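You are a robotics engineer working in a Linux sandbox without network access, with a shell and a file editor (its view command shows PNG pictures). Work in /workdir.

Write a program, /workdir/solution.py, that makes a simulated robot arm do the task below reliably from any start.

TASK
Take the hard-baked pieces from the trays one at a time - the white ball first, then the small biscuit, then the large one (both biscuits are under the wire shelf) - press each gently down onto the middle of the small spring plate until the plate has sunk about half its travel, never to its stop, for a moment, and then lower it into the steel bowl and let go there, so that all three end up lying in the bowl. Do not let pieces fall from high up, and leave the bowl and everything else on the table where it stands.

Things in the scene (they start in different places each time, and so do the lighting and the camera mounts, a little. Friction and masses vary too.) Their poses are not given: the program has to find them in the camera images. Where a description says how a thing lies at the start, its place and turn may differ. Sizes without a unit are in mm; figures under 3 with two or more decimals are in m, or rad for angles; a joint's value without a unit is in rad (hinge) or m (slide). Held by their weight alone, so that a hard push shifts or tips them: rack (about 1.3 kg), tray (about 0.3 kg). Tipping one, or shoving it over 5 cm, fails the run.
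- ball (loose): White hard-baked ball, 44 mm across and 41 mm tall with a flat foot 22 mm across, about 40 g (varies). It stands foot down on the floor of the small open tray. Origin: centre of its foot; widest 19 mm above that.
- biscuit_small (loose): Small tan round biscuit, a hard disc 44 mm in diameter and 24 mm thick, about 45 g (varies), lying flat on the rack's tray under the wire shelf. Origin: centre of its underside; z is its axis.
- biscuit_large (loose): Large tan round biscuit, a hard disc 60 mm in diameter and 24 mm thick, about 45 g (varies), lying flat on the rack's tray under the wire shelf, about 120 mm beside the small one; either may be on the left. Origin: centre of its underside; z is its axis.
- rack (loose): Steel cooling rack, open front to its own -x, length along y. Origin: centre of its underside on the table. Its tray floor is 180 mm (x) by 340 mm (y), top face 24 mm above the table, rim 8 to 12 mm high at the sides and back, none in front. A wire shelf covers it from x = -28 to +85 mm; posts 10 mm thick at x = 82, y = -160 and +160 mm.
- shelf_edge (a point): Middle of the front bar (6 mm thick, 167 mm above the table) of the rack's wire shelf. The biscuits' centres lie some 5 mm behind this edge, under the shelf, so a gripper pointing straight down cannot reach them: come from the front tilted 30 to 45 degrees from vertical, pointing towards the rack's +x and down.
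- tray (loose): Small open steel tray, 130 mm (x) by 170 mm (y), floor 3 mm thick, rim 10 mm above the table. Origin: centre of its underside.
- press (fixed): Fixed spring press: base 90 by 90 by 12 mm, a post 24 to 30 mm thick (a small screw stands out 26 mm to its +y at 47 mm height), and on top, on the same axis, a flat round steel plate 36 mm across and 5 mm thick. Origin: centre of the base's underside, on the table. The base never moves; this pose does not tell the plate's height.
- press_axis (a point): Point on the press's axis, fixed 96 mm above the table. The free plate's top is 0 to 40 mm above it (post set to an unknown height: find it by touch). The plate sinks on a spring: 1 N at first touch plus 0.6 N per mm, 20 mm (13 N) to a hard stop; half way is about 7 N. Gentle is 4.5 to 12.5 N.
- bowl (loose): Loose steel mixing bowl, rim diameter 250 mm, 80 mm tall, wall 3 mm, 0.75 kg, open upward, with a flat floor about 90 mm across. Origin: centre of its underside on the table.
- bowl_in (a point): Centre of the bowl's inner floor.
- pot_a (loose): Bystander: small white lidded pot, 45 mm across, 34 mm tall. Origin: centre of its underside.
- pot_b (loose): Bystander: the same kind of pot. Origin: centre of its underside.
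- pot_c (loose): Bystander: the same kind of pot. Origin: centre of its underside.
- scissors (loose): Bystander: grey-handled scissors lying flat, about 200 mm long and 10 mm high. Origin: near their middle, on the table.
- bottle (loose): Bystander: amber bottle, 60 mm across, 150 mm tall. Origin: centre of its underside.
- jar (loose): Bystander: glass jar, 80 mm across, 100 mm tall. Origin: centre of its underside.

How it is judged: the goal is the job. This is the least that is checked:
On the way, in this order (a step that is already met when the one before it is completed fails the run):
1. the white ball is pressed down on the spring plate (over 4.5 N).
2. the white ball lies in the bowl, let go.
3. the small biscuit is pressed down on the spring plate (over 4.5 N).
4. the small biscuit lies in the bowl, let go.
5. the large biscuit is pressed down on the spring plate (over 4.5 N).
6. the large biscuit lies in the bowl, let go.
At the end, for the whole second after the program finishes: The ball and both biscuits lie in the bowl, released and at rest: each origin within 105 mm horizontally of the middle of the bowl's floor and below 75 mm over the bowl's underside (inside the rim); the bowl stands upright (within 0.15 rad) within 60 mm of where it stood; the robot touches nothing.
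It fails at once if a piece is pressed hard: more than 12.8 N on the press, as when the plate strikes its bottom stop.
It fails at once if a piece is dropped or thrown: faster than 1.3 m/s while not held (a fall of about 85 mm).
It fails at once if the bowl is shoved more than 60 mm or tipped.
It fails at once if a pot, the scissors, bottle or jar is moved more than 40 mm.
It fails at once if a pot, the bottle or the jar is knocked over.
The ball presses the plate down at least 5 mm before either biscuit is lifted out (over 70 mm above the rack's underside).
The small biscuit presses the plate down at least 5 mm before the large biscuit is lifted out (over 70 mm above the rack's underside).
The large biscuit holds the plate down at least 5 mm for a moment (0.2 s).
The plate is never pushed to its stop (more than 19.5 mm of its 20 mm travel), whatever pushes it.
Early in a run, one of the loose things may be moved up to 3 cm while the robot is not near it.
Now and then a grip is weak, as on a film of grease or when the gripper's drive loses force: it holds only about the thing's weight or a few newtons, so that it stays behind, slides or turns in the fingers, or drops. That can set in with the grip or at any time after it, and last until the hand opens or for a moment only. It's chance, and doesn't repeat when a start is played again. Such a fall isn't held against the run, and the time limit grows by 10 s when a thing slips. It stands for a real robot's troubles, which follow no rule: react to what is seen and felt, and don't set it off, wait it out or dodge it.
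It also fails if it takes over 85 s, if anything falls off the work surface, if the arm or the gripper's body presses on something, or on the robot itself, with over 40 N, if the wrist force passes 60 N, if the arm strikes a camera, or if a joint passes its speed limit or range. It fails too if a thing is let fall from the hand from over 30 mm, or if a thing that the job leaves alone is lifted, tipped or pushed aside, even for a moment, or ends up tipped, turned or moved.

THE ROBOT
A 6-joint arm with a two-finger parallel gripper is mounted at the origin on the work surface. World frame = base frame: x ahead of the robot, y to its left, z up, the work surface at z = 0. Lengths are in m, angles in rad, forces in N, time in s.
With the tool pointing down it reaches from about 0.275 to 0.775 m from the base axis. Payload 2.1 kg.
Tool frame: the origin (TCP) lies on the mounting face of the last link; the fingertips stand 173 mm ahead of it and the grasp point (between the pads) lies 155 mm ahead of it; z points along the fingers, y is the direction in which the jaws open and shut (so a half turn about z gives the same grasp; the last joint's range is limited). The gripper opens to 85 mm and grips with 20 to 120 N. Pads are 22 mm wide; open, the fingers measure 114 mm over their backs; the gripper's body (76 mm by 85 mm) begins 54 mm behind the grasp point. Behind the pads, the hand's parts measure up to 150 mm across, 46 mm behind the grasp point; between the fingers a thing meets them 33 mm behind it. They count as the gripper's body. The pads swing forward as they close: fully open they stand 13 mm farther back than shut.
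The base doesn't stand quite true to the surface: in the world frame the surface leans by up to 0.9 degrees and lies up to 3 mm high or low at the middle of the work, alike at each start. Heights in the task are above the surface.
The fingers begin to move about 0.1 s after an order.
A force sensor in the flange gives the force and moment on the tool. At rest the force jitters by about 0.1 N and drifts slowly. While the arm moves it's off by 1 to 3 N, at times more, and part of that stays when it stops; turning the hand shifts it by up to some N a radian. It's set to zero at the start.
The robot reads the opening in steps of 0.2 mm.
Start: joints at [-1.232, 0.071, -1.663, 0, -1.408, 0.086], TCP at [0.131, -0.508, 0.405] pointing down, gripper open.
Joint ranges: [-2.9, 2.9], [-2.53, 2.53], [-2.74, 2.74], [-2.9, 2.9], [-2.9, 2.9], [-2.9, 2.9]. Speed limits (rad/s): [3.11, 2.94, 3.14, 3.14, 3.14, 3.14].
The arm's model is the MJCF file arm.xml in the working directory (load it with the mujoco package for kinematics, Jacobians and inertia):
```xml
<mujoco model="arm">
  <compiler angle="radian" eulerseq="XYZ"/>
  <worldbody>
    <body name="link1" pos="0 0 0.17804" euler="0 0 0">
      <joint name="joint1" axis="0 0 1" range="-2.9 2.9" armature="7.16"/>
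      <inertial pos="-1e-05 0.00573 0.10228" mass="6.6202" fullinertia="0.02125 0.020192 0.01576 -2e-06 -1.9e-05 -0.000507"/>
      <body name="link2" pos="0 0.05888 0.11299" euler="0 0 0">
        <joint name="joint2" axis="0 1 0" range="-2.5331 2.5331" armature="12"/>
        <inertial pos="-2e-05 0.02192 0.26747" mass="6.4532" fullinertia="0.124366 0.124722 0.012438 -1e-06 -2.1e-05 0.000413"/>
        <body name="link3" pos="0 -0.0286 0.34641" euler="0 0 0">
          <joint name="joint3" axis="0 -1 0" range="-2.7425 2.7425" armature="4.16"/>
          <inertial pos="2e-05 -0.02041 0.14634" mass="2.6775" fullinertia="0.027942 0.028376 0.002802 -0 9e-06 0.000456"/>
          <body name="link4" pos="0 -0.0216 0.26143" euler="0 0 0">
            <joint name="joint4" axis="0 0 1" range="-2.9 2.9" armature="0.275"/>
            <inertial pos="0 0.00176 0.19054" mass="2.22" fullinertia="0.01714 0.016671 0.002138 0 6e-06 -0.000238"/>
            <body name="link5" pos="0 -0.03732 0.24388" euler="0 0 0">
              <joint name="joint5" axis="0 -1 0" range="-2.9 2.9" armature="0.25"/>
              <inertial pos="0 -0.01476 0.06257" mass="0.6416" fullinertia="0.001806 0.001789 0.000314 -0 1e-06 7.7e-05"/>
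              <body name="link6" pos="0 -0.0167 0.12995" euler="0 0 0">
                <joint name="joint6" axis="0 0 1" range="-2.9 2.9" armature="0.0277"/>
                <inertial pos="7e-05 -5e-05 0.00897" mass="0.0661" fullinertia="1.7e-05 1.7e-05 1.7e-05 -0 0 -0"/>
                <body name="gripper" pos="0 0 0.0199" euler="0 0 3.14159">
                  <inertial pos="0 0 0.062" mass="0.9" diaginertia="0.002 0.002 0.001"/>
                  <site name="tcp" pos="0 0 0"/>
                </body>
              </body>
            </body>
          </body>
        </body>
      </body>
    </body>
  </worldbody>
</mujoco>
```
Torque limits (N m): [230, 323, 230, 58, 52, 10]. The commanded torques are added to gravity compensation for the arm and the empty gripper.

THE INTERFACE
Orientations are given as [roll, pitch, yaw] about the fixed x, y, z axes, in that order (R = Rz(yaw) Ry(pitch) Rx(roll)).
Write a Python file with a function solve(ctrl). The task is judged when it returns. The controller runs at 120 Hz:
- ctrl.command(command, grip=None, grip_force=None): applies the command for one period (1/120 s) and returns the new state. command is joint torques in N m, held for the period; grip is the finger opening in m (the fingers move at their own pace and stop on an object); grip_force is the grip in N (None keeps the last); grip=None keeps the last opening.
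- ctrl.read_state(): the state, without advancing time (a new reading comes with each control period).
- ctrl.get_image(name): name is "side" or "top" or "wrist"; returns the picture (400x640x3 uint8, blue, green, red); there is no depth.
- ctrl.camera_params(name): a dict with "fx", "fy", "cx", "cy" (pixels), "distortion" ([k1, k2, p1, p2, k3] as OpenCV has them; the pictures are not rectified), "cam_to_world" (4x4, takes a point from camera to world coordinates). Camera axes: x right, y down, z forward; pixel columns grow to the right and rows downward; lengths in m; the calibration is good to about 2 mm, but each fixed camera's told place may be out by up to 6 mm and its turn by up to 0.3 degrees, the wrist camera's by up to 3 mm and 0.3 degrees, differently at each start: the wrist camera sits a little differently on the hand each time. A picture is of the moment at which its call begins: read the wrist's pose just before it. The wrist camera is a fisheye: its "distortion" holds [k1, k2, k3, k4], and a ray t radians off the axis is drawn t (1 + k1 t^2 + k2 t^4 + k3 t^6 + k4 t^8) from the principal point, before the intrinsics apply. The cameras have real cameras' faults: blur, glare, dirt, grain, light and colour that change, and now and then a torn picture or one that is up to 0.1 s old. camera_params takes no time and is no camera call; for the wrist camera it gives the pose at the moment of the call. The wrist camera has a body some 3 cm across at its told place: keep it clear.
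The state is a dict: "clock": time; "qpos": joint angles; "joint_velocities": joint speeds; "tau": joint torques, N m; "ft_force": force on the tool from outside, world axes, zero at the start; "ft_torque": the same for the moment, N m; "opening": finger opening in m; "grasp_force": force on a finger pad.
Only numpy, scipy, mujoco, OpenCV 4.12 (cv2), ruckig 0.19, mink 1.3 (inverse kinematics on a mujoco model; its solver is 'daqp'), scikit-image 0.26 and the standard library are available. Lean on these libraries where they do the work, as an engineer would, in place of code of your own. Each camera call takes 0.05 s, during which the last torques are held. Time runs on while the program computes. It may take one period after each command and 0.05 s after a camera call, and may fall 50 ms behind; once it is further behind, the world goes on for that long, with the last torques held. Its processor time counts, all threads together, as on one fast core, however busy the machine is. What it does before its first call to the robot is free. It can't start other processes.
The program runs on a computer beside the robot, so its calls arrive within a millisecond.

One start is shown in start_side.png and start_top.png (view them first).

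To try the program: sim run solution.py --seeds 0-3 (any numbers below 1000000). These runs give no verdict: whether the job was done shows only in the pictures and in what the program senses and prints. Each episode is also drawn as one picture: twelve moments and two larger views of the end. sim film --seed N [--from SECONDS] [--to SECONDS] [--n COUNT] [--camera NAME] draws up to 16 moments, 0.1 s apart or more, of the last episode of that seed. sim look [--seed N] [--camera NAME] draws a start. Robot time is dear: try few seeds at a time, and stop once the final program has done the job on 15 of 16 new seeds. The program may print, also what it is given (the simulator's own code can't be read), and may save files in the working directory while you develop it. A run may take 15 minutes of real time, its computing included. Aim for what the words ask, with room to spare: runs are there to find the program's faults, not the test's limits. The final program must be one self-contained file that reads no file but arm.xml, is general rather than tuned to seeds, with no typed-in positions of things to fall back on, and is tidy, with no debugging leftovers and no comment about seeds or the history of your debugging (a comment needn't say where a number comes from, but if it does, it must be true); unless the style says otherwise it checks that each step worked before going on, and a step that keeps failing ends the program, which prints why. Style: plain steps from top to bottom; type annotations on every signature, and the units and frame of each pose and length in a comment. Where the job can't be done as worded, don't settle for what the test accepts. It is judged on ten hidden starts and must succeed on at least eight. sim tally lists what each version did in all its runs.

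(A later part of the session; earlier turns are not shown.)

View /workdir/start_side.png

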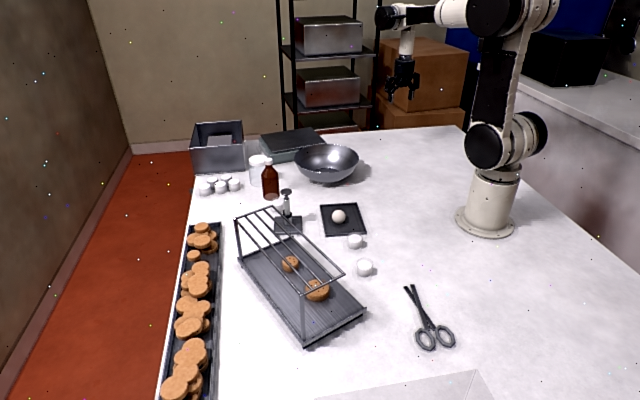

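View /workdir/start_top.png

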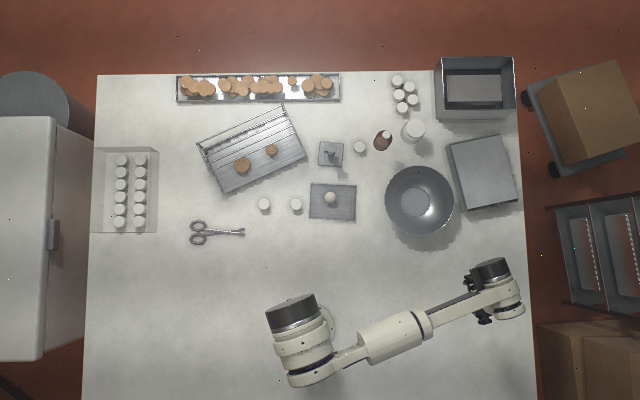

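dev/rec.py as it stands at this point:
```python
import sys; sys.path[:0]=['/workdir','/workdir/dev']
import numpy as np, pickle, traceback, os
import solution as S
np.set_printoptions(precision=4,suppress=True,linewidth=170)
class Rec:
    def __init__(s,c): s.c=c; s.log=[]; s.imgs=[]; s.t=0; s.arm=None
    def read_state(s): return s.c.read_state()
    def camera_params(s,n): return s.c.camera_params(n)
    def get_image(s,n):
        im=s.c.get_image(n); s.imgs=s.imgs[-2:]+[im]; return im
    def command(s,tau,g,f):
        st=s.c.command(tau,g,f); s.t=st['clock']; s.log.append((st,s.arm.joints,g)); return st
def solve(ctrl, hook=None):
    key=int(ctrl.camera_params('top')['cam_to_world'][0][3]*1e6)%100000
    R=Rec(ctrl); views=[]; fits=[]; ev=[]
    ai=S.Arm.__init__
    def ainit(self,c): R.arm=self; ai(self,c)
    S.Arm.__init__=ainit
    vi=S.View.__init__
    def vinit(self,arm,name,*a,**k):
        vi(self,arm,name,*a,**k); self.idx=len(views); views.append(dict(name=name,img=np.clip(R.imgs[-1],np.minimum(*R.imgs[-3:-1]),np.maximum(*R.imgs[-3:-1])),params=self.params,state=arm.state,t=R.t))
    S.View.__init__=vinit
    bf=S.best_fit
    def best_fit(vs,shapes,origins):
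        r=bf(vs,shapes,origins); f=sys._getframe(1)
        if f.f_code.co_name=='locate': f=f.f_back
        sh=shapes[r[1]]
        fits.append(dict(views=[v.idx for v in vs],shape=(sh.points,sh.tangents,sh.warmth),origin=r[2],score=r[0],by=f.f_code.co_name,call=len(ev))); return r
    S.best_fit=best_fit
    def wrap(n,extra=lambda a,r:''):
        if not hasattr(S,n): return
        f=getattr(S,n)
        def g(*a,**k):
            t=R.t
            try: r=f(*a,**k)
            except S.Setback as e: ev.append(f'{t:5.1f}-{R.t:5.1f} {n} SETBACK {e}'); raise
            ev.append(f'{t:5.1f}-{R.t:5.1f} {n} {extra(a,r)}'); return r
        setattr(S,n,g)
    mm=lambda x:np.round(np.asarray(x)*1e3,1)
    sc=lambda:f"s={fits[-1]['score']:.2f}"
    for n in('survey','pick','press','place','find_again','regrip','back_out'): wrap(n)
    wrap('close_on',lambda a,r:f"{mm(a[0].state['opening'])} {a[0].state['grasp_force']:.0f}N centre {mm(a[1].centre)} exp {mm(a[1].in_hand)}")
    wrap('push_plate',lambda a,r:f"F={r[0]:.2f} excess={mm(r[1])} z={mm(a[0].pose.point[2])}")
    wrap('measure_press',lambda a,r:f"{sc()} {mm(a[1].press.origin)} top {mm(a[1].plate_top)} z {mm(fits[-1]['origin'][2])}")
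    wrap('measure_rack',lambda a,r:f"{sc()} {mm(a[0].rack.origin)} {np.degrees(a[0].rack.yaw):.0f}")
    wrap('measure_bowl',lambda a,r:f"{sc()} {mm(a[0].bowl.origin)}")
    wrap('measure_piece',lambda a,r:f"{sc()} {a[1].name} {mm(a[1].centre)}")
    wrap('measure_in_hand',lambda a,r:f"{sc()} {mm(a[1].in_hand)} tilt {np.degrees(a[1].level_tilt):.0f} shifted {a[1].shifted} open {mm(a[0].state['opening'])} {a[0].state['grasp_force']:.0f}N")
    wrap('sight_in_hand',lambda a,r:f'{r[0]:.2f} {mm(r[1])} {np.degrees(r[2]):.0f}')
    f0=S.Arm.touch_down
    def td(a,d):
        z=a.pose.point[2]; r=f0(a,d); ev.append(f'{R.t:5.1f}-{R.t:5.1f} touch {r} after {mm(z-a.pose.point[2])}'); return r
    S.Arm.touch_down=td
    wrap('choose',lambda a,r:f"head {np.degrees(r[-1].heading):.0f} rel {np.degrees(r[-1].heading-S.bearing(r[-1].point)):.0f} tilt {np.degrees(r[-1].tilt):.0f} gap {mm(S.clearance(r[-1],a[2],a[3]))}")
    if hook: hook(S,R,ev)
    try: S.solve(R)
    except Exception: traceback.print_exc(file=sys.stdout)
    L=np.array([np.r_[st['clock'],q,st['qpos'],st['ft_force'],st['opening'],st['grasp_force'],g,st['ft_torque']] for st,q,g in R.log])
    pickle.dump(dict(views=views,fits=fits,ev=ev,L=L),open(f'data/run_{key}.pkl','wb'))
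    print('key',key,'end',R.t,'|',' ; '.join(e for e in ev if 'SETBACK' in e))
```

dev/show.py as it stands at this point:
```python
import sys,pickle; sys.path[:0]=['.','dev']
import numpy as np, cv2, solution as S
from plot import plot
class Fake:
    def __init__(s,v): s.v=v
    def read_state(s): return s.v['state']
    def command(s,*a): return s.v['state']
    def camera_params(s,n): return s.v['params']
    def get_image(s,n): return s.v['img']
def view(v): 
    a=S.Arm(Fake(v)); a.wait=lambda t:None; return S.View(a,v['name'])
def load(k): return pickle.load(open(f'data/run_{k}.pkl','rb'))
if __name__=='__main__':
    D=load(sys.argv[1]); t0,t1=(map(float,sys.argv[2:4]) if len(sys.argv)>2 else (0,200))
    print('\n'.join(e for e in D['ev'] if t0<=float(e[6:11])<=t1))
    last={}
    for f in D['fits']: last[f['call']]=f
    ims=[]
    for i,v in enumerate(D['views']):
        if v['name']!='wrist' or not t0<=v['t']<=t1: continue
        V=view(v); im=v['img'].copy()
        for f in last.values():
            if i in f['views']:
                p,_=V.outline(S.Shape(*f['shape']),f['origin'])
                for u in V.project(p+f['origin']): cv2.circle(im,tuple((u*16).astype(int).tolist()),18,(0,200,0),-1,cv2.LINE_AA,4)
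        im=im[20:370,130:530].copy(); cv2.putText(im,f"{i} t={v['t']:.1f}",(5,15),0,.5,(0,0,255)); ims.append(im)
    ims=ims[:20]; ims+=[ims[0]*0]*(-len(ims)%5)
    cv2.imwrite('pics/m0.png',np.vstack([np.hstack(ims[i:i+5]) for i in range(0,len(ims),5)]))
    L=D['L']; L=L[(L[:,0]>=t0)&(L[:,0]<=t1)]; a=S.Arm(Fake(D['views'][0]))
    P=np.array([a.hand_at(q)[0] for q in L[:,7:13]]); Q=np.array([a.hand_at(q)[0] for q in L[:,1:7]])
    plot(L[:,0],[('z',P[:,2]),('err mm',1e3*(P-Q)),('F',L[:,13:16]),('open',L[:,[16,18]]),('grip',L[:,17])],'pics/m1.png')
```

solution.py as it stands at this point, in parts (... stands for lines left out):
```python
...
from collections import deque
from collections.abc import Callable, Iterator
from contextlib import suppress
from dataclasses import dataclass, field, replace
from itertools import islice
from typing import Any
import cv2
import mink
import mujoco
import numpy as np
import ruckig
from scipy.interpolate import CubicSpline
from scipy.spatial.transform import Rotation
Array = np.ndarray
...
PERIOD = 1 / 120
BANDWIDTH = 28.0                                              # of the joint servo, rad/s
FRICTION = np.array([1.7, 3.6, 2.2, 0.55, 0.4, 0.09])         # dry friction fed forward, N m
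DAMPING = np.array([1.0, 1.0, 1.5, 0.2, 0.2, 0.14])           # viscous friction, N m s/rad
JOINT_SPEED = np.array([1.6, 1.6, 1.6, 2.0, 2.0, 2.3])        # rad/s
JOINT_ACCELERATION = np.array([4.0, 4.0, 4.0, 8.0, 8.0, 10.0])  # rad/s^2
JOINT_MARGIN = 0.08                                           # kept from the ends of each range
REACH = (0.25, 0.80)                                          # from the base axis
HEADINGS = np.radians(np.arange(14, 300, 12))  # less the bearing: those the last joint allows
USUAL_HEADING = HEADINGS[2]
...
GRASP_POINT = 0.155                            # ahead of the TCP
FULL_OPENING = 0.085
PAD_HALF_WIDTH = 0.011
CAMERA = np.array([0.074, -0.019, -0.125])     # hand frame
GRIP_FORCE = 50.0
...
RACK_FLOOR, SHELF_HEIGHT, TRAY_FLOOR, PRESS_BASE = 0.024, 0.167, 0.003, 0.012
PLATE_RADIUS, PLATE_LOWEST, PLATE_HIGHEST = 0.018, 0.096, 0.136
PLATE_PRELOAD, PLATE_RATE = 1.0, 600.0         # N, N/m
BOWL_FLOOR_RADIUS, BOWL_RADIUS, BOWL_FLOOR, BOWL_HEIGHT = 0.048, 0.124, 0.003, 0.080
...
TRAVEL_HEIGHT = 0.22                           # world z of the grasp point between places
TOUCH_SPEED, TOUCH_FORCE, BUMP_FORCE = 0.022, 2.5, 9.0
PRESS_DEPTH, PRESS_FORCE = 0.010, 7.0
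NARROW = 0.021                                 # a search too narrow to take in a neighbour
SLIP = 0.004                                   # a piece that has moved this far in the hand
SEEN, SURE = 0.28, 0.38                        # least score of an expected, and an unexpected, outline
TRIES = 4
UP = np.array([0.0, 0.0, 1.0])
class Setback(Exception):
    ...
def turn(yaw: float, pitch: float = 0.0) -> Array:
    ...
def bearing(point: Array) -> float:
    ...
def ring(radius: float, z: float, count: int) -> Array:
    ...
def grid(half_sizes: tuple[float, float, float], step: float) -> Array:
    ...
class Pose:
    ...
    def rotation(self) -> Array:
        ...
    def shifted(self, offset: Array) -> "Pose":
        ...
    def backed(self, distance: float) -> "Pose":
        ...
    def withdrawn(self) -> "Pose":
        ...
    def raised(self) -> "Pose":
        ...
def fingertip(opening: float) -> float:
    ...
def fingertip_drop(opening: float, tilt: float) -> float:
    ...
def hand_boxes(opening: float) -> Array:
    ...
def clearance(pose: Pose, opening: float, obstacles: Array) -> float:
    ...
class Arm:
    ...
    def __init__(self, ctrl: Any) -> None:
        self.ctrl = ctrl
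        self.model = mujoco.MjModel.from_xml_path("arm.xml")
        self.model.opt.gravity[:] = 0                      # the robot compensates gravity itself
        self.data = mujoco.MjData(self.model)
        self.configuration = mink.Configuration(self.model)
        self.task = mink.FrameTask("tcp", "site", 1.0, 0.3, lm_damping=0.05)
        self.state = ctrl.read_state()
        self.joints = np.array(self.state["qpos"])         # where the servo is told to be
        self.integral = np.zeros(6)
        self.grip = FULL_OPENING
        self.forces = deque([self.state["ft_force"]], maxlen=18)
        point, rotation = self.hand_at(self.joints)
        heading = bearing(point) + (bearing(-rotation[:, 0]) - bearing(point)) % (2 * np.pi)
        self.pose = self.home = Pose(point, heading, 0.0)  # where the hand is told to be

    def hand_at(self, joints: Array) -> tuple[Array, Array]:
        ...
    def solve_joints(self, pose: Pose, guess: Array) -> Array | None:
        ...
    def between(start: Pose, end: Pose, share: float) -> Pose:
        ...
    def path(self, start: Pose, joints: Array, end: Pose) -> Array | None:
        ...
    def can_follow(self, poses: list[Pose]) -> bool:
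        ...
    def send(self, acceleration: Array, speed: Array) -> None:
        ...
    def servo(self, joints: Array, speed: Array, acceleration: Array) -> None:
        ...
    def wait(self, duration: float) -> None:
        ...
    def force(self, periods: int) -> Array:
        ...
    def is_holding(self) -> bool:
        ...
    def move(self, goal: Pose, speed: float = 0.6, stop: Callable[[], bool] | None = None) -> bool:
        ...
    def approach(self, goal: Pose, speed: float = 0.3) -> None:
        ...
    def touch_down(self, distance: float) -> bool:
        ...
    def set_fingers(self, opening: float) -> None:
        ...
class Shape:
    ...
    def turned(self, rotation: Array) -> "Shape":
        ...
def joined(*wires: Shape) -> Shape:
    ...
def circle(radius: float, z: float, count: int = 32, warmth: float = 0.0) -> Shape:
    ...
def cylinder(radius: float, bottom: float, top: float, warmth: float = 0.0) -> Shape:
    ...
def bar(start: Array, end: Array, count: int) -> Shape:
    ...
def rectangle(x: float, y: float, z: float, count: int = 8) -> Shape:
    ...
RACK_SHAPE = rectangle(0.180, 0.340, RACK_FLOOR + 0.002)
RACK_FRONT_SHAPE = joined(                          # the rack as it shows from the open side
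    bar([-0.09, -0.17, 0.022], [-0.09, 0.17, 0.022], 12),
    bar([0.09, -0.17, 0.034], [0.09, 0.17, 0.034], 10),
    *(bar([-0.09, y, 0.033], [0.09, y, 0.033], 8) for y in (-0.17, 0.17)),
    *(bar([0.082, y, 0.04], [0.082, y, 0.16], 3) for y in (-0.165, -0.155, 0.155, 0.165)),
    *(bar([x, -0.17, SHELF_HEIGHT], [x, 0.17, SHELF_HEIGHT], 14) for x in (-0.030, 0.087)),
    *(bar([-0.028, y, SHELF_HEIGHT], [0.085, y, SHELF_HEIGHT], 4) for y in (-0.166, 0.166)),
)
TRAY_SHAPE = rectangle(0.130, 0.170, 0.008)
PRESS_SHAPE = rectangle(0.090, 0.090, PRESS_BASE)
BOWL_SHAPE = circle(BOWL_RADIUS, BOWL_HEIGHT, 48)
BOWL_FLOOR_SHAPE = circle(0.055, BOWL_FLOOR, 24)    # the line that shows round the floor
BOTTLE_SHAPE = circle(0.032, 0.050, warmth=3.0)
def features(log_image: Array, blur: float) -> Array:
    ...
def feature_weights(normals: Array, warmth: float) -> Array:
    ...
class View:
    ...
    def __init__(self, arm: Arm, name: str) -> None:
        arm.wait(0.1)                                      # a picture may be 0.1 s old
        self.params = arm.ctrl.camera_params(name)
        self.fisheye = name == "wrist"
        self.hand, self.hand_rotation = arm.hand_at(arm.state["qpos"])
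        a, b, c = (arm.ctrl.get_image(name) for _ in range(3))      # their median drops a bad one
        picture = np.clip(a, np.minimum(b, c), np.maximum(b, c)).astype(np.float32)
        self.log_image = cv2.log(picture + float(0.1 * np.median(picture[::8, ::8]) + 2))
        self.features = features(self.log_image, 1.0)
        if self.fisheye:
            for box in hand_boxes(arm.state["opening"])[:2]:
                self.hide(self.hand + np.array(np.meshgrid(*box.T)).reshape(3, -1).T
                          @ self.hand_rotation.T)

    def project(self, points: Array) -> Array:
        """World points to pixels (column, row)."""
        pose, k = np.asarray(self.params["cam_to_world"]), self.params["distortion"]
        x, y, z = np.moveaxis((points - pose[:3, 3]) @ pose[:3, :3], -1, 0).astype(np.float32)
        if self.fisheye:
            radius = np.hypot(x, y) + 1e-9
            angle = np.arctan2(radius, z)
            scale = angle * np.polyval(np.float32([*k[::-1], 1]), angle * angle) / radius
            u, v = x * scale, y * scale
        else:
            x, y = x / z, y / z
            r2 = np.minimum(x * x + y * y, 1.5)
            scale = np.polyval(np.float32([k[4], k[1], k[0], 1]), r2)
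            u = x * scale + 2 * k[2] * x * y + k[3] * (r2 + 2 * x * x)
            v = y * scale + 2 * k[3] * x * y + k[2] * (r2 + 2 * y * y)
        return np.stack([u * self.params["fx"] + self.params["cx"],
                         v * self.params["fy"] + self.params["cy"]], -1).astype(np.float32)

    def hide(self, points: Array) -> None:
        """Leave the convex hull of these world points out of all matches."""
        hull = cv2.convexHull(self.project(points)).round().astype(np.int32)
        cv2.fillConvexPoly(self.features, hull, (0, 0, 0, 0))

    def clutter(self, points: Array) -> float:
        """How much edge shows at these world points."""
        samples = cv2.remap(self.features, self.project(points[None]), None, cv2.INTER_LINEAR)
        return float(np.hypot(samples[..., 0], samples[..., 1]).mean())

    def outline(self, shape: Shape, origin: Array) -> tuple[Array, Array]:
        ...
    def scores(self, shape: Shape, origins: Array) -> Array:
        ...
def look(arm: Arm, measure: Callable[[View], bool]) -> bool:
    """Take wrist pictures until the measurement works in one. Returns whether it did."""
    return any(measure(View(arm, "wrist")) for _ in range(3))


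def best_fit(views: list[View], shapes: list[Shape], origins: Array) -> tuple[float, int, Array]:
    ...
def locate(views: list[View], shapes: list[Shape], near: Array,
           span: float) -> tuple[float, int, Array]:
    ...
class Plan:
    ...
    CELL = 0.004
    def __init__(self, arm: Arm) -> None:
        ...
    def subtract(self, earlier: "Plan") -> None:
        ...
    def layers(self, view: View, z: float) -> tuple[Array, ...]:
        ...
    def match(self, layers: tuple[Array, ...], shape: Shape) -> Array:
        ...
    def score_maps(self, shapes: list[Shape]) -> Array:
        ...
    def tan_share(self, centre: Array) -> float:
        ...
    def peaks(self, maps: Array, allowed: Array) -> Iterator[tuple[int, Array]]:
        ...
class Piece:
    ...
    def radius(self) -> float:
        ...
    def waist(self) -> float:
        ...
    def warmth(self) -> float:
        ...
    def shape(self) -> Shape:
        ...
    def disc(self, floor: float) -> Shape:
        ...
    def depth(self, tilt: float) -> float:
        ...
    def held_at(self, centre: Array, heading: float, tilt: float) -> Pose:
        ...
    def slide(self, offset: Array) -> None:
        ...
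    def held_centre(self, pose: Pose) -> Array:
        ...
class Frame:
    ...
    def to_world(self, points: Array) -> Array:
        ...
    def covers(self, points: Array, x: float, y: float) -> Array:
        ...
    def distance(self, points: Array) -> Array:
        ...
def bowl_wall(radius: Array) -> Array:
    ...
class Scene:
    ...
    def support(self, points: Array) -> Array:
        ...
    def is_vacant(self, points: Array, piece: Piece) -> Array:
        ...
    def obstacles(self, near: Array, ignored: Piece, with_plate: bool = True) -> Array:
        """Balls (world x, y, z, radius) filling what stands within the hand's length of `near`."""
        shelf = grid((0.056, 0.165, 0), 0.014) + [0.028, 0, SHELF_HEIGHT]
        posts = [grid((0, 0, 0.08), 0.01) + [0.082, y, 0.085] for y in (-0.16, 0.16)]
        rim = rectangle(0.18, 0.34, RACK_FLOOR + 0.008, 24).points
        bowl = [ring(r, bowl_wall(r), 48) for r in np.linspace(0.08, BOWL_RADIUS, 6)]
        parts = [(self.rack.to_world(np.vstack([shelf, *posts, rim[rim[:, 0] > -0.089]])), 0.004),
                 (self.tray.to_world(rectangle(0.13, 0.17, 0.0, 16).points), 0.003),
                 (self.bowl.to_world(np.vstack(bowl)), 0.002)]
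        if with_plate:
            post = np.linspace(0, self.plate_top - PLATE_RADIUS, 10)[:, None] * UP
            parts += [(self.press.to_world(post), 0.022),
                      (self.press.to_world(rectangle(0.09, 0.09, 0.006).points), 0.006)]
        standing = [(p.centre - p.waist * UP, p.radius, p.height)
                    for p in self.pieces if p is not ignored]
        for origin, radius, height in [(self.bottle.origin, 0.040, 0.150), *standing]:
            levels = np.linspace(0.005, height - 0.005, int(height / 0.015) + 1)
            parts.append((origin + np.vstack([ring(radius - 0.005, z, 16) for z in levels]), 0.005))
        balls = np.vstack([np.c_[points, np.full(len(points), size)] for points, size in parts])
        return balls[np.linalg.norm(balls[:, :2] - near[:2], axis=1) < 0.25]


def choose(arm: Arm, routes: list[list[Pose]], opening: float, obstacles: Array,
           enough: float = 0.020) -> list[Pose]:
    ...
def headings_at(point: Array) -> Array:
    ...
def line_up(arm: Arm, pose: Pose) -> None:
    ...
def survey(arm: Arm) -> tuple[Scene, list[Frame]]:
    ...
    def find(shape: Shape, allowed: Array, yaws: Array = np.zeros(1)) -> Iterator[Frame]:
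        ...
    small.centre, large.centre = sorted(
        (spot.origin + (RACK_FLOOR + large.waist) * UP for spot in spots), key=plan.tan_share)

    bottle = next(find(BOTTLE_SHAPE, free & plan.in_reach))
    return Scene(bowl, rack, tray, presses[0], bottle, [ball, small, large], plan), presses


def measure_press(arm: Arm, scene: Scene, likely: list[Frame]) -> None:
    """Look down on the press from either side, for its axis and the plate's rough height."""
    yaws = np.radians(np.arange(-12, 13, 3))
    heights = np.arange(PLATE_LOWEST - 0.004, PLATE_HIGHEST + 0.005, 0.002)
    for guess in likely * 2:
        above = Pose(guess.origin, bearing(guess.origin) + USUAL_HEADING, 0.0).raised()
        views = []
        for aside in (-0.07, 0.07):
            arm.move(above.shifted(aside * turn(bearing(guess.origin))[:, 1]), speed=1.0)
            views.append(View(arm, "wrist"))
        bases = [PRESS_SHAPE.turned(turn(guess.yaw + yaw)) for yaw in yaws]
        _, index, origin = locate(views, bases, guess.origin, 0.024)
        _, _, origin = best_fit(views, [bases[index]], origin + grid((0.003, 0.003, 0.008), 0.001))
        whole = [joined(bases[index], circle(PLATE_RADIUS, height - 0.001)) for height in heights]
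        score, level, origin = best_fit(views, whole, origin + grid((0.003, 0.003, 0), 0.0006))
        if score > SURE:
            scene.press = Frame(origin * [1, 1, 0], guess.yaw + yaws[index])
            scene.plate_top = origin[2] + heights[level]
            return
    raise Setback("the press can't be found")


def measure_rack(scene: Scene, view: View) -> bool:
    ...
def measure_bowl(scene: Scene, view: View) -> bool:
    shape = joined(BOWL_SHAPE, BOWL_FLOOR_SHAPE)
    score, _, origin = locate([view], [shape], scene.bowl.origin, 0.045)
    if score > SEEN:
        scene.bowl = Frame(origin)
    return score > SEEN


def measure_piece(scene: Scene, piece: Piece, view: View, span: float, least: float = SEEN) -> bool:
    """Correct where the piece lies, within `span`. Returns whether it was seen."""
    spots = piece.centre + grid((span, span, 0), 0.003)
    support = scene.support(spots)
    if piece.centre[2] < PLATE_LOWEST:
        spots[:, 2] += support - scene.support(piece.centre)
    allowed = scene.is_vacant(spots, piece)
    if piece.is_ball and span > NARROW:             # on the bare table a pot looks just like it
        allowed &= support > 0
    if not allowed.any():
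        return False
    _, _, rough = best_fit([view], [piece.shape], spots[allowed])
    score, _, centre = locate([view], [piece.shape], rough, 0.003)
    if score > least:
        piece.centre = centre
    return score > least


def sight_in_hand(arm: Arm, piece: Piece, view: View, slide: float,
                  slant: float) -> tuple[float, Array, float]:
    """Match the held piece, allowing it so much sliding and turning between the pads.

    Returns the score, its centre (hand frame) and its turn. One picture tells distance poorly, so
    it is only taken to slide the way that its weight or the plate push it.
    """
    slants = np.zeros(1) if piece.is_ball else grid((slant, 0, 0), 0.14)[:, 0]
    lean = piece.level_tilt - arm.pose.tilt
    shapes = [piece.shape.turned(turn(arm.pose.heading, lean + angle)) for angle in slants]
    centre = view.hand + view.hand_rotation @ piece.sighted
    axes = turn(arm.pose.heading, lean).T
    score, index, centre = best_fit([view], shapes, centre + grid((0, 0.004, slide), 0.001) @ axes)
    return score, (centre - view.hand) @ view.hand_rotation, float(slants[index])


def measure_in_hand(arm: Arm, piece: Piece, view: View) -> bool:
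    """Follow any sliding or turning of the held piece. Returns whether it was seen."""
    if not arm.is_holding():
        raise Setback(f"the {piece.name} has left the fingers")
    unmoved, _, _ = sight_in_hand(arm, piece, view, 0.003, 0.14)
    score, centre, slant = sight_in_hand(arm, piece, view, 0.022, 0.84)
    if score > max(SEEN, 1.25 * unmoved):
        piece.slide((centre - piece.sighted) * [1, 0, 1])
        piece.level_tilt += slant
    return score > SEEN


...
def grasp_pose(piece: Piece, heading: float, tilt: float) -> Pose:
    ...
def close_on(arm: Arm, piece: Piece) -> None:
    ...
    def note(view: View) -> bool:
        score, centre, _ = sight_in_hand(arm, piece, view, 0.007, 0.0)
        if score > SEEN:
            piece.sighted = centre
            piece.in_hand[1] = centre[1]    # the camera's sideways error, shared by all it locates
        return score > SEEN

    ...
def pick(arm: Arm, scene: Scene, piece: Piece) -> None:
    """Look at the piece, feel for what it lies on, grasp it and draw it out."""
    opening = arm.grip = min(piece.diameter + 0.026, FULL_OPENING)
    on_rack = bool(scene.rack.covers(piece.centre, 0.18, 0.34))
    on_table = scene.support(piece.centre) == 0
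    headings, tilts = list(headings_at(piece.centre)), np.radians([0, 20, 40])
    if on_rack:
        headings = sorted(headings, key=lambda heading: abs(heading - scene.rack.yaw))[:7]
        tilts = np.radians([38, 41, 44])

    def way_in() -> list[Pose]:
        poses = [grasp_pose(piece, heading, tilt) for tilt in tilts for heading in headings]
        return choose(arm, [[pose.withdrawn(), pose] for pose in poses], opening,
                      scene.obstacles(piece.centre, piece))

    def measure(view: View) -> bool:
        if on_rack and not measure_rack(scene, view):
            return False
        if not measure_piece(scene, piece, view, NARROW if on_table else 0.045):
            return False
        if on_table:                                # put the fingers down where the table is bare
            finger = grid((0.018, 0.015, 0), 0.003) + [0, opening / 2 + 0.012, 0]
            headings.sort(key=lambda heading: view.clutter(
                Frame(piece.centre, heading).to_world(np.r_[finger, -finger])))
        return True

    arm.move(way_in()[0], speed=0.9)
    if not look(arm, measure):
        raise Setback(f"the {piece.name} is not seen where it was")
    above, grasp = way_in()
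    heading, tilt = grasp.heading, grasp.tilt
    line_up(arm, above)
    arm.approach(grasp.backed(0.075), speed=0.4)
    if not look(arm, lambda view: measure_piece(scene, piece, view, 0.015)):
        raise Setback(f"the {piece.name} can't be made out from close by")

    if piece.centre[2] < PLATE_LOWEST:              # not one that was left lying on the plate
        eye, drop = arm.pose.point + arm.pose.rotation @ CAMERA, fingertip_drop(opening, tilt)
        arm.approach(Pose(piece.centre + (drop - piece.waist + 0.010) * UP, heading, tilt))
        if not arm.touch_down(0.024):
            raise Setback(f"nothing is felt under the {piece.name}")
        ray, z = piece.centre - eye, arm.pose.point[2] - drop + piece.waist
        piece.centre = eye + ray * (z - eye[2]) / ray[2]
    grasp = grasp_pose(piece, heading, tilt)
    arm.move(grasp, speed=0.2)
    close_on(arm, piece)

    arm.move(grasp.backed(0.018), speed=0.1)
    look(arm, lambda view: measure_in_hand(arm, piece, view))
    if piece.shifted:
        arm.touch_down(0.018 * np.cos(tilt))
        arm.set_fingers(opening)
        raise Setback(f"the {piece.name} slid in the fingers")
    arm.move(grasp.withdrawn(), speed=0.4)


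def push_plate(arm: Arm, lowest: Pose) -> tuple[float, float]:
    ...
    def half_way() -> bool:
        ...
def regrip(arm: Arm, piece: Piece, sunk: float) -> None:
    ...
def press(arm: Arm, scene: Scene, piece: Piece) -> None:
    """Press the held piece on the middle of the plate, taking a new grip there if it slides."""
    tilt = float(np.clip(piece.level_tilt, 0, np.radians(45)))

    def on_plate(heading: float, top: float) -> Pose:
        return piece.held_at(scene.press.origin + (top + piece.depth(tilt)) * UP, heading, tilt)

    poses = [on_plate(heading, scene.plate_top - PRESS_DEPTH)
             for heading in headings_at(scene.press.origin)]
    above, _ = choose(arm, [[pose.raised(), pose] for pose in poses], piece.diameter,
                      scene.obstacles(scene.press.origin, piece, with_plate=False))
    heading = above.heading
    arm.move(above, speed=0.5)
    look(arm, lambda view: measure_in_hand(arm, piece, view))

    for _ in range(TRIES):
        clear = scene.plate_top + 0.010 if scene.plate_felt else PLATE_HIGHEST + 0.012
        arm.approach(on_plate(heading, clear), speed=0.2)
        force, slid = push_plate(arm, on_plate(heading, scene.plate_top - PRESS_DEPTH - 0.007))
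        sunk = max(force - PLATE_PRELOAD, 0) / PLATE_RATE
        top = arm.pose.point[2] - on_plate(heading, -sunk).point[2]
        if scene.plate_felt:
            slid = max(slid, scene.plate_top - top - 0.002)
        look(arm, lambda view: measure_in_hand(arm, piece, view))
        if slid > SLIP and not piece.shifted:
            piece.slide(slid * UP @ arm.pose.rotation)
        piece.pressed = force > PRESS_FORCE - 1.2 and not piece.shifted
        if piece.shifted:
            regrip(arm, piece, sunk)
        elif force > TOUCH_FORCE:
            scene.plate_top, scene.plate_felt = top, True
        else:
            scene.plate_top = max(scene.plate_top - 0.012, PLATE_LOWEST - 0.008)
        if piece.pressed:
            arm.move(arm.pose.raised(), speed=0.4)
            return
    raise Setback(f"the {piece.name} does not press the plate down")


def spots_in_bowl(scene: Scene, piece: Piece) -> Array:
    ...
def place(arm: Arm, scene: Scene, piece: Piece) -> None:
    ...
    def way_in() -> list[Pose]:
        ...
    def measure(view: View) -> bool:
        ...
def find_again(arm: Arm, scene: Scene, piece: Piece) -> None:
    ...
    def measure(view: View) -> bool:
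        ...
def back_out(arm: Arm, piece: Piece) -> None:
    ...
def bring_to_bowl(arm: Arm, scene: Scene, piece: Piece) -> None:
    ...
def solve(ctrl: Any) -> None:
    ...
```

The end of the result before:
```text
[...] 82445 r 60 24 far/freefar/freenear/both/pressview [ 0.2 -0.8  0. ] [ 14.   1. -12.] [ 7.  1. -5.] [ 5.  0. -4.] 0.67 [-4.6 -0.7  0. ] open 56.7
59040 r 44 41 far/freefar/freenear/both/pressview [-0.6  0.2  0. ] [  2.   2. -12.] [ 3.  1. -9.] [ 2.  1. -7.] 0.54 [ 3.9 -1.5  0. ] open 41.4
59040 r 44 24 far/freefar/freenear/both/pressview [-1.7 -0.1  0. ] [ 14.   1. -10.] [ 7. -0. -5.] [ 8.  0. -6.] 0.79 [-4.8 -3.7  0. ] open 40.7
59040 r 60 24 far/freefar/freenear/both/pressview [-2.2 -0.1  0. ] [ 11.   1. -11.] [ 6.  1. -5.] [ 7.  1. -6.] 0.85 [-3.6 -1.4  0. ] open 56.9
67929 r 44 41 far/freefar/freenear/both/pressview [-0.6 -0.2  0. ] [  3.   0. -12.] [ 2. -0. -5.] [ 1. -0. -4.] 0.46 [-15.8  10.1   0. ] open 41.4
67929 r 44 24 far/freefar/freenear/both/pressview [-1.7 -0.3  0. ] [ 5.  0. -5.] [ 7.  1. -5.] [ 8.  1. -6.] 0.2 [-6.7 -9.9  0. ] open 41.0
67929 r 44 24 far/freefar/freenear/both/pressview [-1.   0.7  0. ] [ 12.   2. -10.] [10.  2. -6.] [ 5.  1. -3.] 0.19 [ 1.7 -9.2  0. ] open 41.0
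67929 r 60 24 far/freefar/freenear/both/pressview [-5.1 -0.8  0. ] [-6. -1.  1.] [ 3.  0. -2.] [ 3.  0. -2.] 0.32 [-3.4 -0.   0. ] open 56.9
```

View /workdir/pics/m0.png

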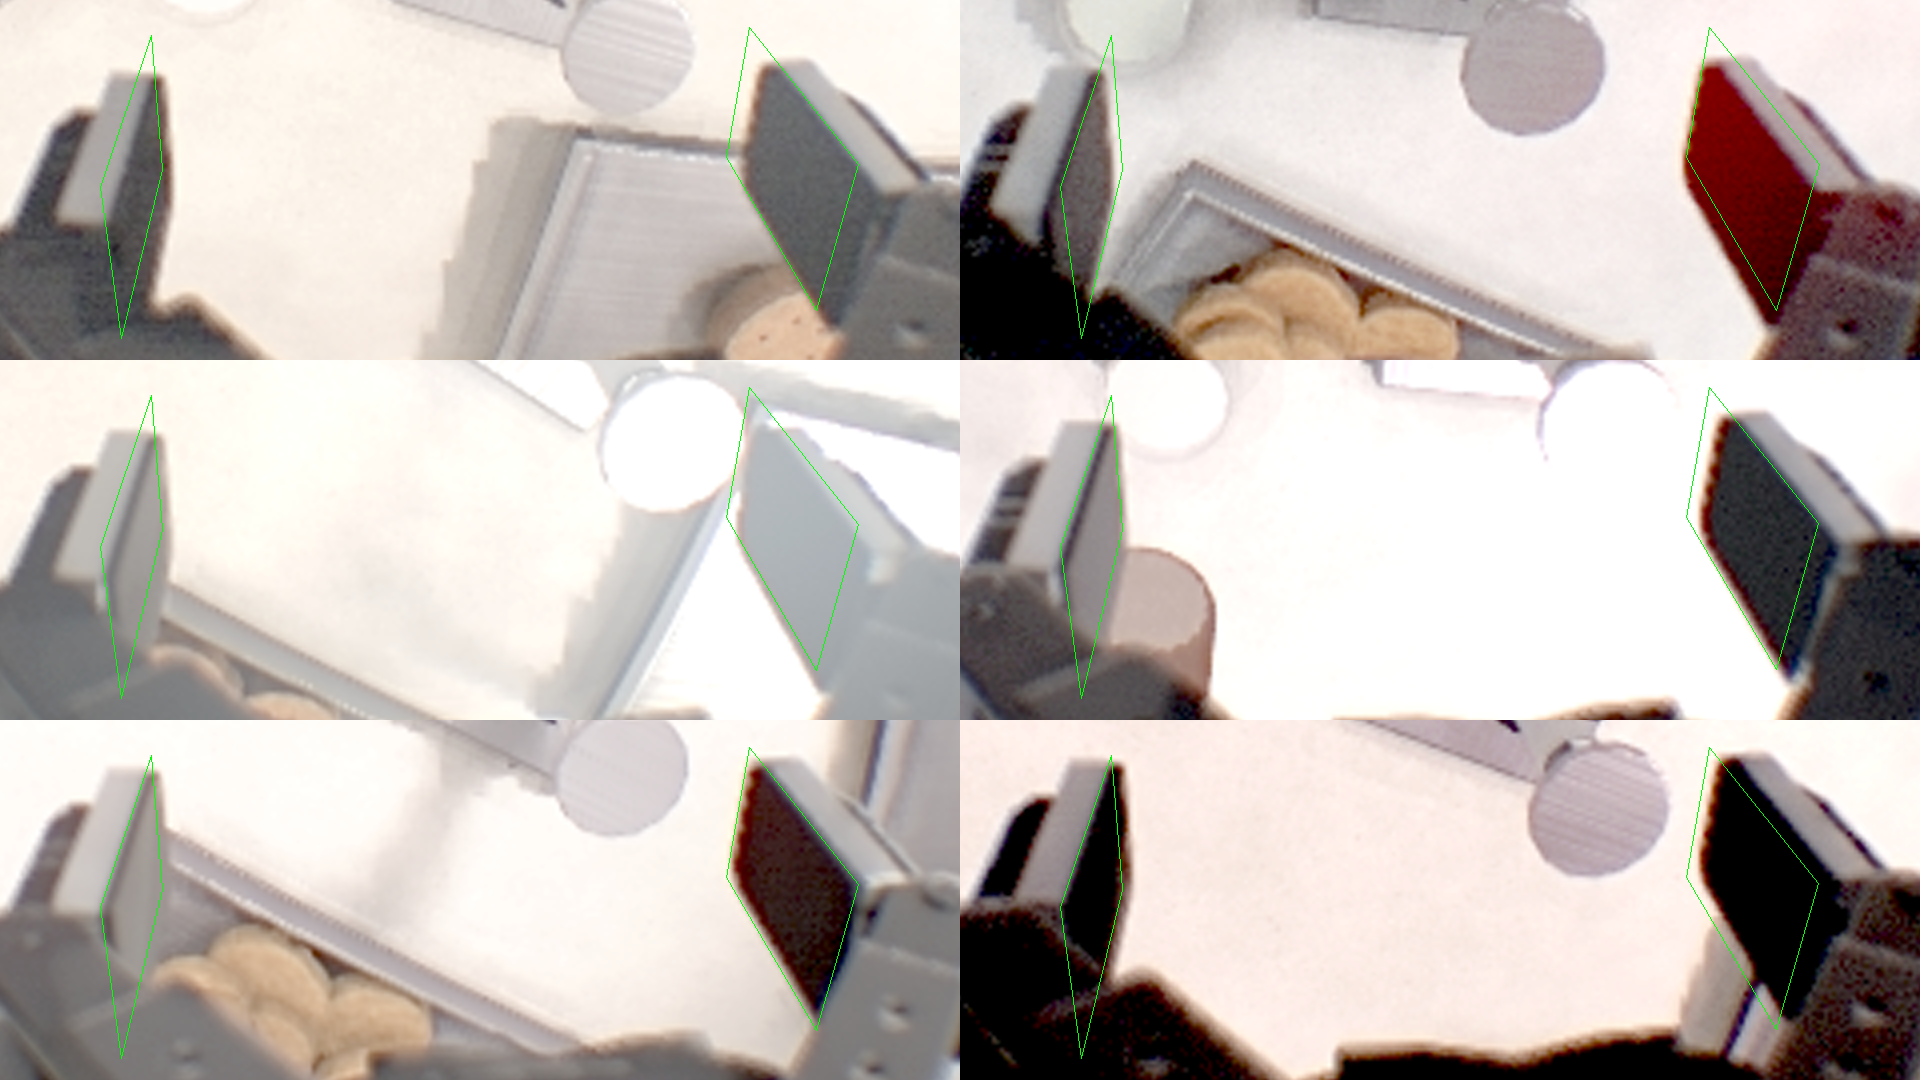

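```bash
cd /workdir; python - <<'E'
s=open('solution.py').read()
def rep(a,b,n=1):
    global s
    assert s.count(a)>=1,a
    s=s.replace(a,b)
def cut(a,b,new=''):
    global s
    i=s.index(a); j=s.index(b,i); s=s[:i]+new+s[j:]
rep('''        self.grip = FULL_OPENING
''','''        self.grip = FULL_OPENING
        self.camera_shift = np.zeros(3)                    # from its told place, hand frame
''')
cut("        if self.fisheye:\n            for box","\n    def project",'''        self.opening = arm.state["opening"]
        pose = np.array(self.params["cam_to_world"])
        self.eye, self.rotation = pose[:3, 3], pose[:3, :3]          # the camera's pose, world
        if self.fisheye:
            self.eye += self.hand_rotation @ arm.camera_shift
''')
rep('''        pose, k = np.asarray(self.params["cam_to_world"]), self.params["distortion"]
        x, y, z = np.moveaxis((points - pose[:3, 3]) @ pose[:3, :3], -1, 0)''','''        k = self.params["distortion"]
        x, y, z = np.moveaxis((points - self.eye) @ self.rotation, -1, 0)''')
rep('''    def clutter(''','''    def without_fingers(self) -> "View":
        for box in hand_boxes(self.opening)[:2]:
            corners = np.array(np.meshgrid(*box.T)).reshape(3, -1).T
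            self.hide(self.hand + corners @ self.hand_rotation.T)
        return self

    def clutter(''')
rep('measure(View(arm, "wrist")) for','measure(View(arm, "wrist").without_fingers()) for')
rep('''def measure_press(''','''def calibrate_camera(arm: Arm, views: list[View]) -> None:
    """Shift the wrist camera, and these views from it, so that the pads show where they are."""
    tip, inner, edge = fingertip(views[0].opening), views[0].opening / 2, PAD_HALF_WIDTH
    root, outer = tip - 0.0375, inner + 0.007
    pads = joined(*(wire for side in (-1, 1) for wire in (                   # hand frame
        bar([edge, side * inner, tip - 0.001], [edge, side * outer, tip - 0.001], 6),
        bar([edge, side * inner, tip], [-edge, side * inner, tip], 4),
        bar([-edge, side * inner, tip], [-edge, side * inner, root], 5),
        bar([edge, side * outer, tip], [edge, side * outer, root], 5))))
    sideways = np.array([0.0, 1.0, 0.0])
    across = np.cross(sideways, CAMERA) / np.hypot(CAMERA[0], CAMERA[2])
    offsets = grid((0.007, 0.007, 0), 0.00025) @ np.array([across, sideways, np.zeros(3)])
    scores = np.mean([view.scores(pads.turned(view.hand_rotation),
                                  view.hand + offsets @ view.hand_rotation.T) for view in views], 0)
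    if scores.max() > SEEN:
        arm.camera_shift = arm.camera_shift - offsets[scores.argmax()]
        for view in views:
            view.eye -= view.hand_rotation @ offsets[scores.argmax()]


def measure_press(''')
rep('''        bases = [PRESS''','''        calibrate_camera(arm, views)
        views = [view.without_fingers() for view in views]
        bases = [PRESS''')
rep('''            piece.in_hand[1] = centre[1]    # the camera's sideways error, shared by all it locates
''','')
rep("centre + grid((0, 0.004, slide), 0.001)","centre + grid((0, 0.003, slide), 0.001)")
rep('''(self.tray.to_world(rectangle(0.13, 0.17, 0.0, 16).points), 0.003)''','''(self.tray.to_world(rectangle(0.13, 0.17, 0.018, 24).points), 0.001)''')
rep('''                      scene.obstacles(piece.centre, piece))

    def measure''','''                      scene.obstacles(piece.centre, piece), enough=0.020 if on_rack else 0.010)

    def measure''')
rep('''    if piece.shifted:
        arm.touch_down(0.018''','''    if piece.shifted or arm.state["grasp_force"] < GRIP_FORCE / 3:
        arm.touch_down(0.018''')
rep('f"the {piece.name} slid in the fingers"','f"the grip on the {piece.name} does not hold"')
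rep('''            regrip(arm, piece, sunk)
''','''            scene.plate_felt = False
            regrip(arm, piece, sunk)
''')
rep('''        clear = scene.plate_top + 0.010 if scene.plate_felt else PLATE_HIGHEST + 0.012
        arm.approach(on_plate(heading, clear), speed=0.2)
''','''        arm.approach(on_plate(heading, clear), speed=0.2)
''')
rep('''    for _ in range(TRIES):
        arm.approach(on_plate''','''    clear = scene.plate_top + 0.010 if scene.plate_felt else PLATE_HIGHEST + 0.012
    for _ in range(TRIES):
        arm.approach(on_plate''')
open('solution.py','w').write(s)
s=open('dev/rec.py').read()
rep("state=arm.state,t=R.t)","state=arm.state,t=R.t,eye=self.eye)")
rep("    wrap('choose'","    wrap('calibrate_camera',lambda a,r:f'{mm(a[0].camera_shift)}')\n    wrap('choose'")
open('dev/rec.py','w').write(s)
s=open('dev/show.py').read()
rep("return S.View(a,v['name'])","V=S.View(a,v['name']); V.eye=v.get('eye',V.eye).copy(); return V")
open('dev/show.py','w').write(s)
E
cat > dev/t5.py <<'E'
import sys; sys.path[:0]=['.','dev']
from show import *
np.set_printoptions(precision=1,suppress=True,linewidth=200)
from solution import *
ims=[]; sc=View.scores; keep={}
def scores(s,sh,o): r=sc(s,sh,o); keep['sh']=sh; keep['s']=r.max(); return r
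View.scores=scores
for k in sys.argv[1:]:
    D=load(k); out=[]
    for idx in([2],[3],[3,2]):
        a=Arm(Fake(D['views'][2])); Vs=[view(D['views'][i]) for i in idx]; calibrate_camera(a,Vs); out+=[a.camera_shift*1e3,round(float(keep['s']),2)]
    print(k,*out); V=Vs[-1]; v=D['views'][2]
    im=np.clip(255*(v['img']/np.percentile(v['img'],90))**.5,0,255).astype(np.uint8); im=cv2.resize(im,None,fx=4,fy=4,interpolation=cv2.INTER_CUBIC)
    for u in V.project(V.hand+keep['sh'].points): cv2.circle(im,tuple((u*4+1.5).astype(int).tolist()),2,(0,255,0),-1)
    ims.append(im[920:1280,940:1900])
    last=list({f['call']:f for f in D['fits']}.values())
    for i,f in enumerate(last):
        if f['by']!='sight_in_hand' or last[i-1]['by']!='measure_piece' or last[i-2]['by']!='measure_piece': continue
        far,near=last[i-2],last[i-1]; sh=Shape(*near['shape']); Vf,Vn,Vp=[view(D['views'][j]) for j in(far['views'][0],near['views'][0],3)]
        if Vn.hand[2]>.15: continue
        h=-Vn.hand_rotation[:,0]*[1,1,0]; h/=np.linalg.norm(h); A=np.array([h,np.cross(UP,h),UP]); o=near['origin']; out=[]
        for V in(Vf,Vn,Vp):
            V.eye+=V.hand_rotation@a.camera_shift; s,_,p=locate([V],[sh],o,.018); out+=[(A@(p-o)*1e3)[:2],round(s,2)]
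        print('    ',round(np.ptp(sh.points[:,0])*1e3),round(np.ptp(sh.points[:,2])*1e3),'far near press',*out)
cv2.imwrite('pics/m0.png',np.vstack([np.hstack(ims[i:i+2]) for i in range(0,len(ims),2)]))
E
python dev/t5.py 75474 57982 69415 82445 59040 67929
```

View /workdir/pics/m0.png

```text
75474 [ 3.7 -2.   2.2] 0.79 [ 3.7 -1.8  2.2] 0.77 [ 3.7 -1.8  2.2] 0.79
     44 41 far near press [-4.7 -2. ] 0.55 [-3.9 -1.8] 0.52 [-6.1 -1.9] 0.5
     44 24 far near press [-7.4 -2.7] 0.79 [-7.  -2.2] 0.64 [ -9.9 -18.8] 0.24
     60 24 far near press [-8.3 -3.2] 0.82 [-6.7 -2.6] 0.76 [-9.1 -3.4] 0.79
     60 24 far near press [-8.9 -2.9] 0.81 [-6.5 -2.1] 0.59 [ 0.8 -5.1] 0.79
57982 [3.2 1.  1.9] 0.77 [3.  1.2 1.8] 0.72 [3.2 1.2 1.9] 0.77
     44 41 far near press [-4.4  0.4] 0.66 [-4.1  0.9] 0.7 [ 2.4 -2.2] 0.4
     44 24 far near press [-8.5  0.2] 0.88 [-7.2  0.4] 0.82 [-11.5  -2.9] 0.74
     60 24 far near press [-7.7  0.3] 0.9 [-5.9  0.9] 0.83 [-10.   -0.7] 0.84
69415 [ 3.2 -1.2  1.9] 0.68 [ 4.1 -1.   2.4] 0.69 [ 4.1 -1.   2.4] 0.68
     44 41 far near press [-4.3 -2.2] 0.71 [-5.3 -1.5] 0.46 [-6.5 -0. ] 0.66
     44 24 far near press [-10.5  -1.8] 0.61 [-8.3 -1.9] 0.67 [-19.6 -10.6] 0.7
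     60 24 far near press [-8.7 -2.1] 0.67 [-7.3 -2.2] 0.69 [-17.9 -14.2] 0.51
82445 [ 2.6 -1.   1.5] 0.81 [ 2.4 -1.   1.4] 0.79 [ 2.6 -1.   1.5] 0.81
     44 41 far near press [-4.   0.1] 0.72 [-4.1 -1.3] 0.58 [-4.8  2.5] 0.53
     44 24 far near press [-6.2 -2.5] 0.79 [-5.4 -1.6] 0.79 [-14.1  -6.8] 0.82
     60 24 far near press [-4.7 -2. ] 0.81 [-4.4 -1.5] 0.72 [-10.4  -5.6] 0.67
59040 [ 0.9 -0.8  0.5] 0.7 [ 0.9 -1.   0.5] 0.63 [ 0.9 -1.   0.5] 0.7
     44 41 far near press [-1.  -0.9] 0.7 [-1.  -0.9] 0.7 [ 3.5 -2.6] 0.54
     44 24 far near press [-3.3 -1.1] 0.83 [-1.6 -1. ] 0.73 [-6.  -5.1] 0.79
     60 24 far near press [-3.3 -0.9] 0.81 [-1.4 -1.3] 0.75 [-4.5 -3. ] 0.85
67929 [ 0.  -1.5  0. ] 0.81 [-0.4 -1.5 -0.3] 0.8 [-0.2 -1.5 -0.1] 0.81
     44 41 far near press [-0.8 -1.5] 0.64 [-0.2 -1.3] 0.66 [-17.3  10.9] 0.46
     44 24 far near press [-1.  -1.5] 0.84 [ 1.2 -1.5] 0.81 [ -5.7 -10.6] 0.24
     44 24 far near press [-0.3 -0.5] 0.85 [ 1.  -0.7] 0.83 [ -0.8 -11.8] 0.24
     60 24 far near press [-4.7 -2.1] 0.87 [ 0.4 -1.3] 0.84 [-4.7 -3.8] 0.34
```

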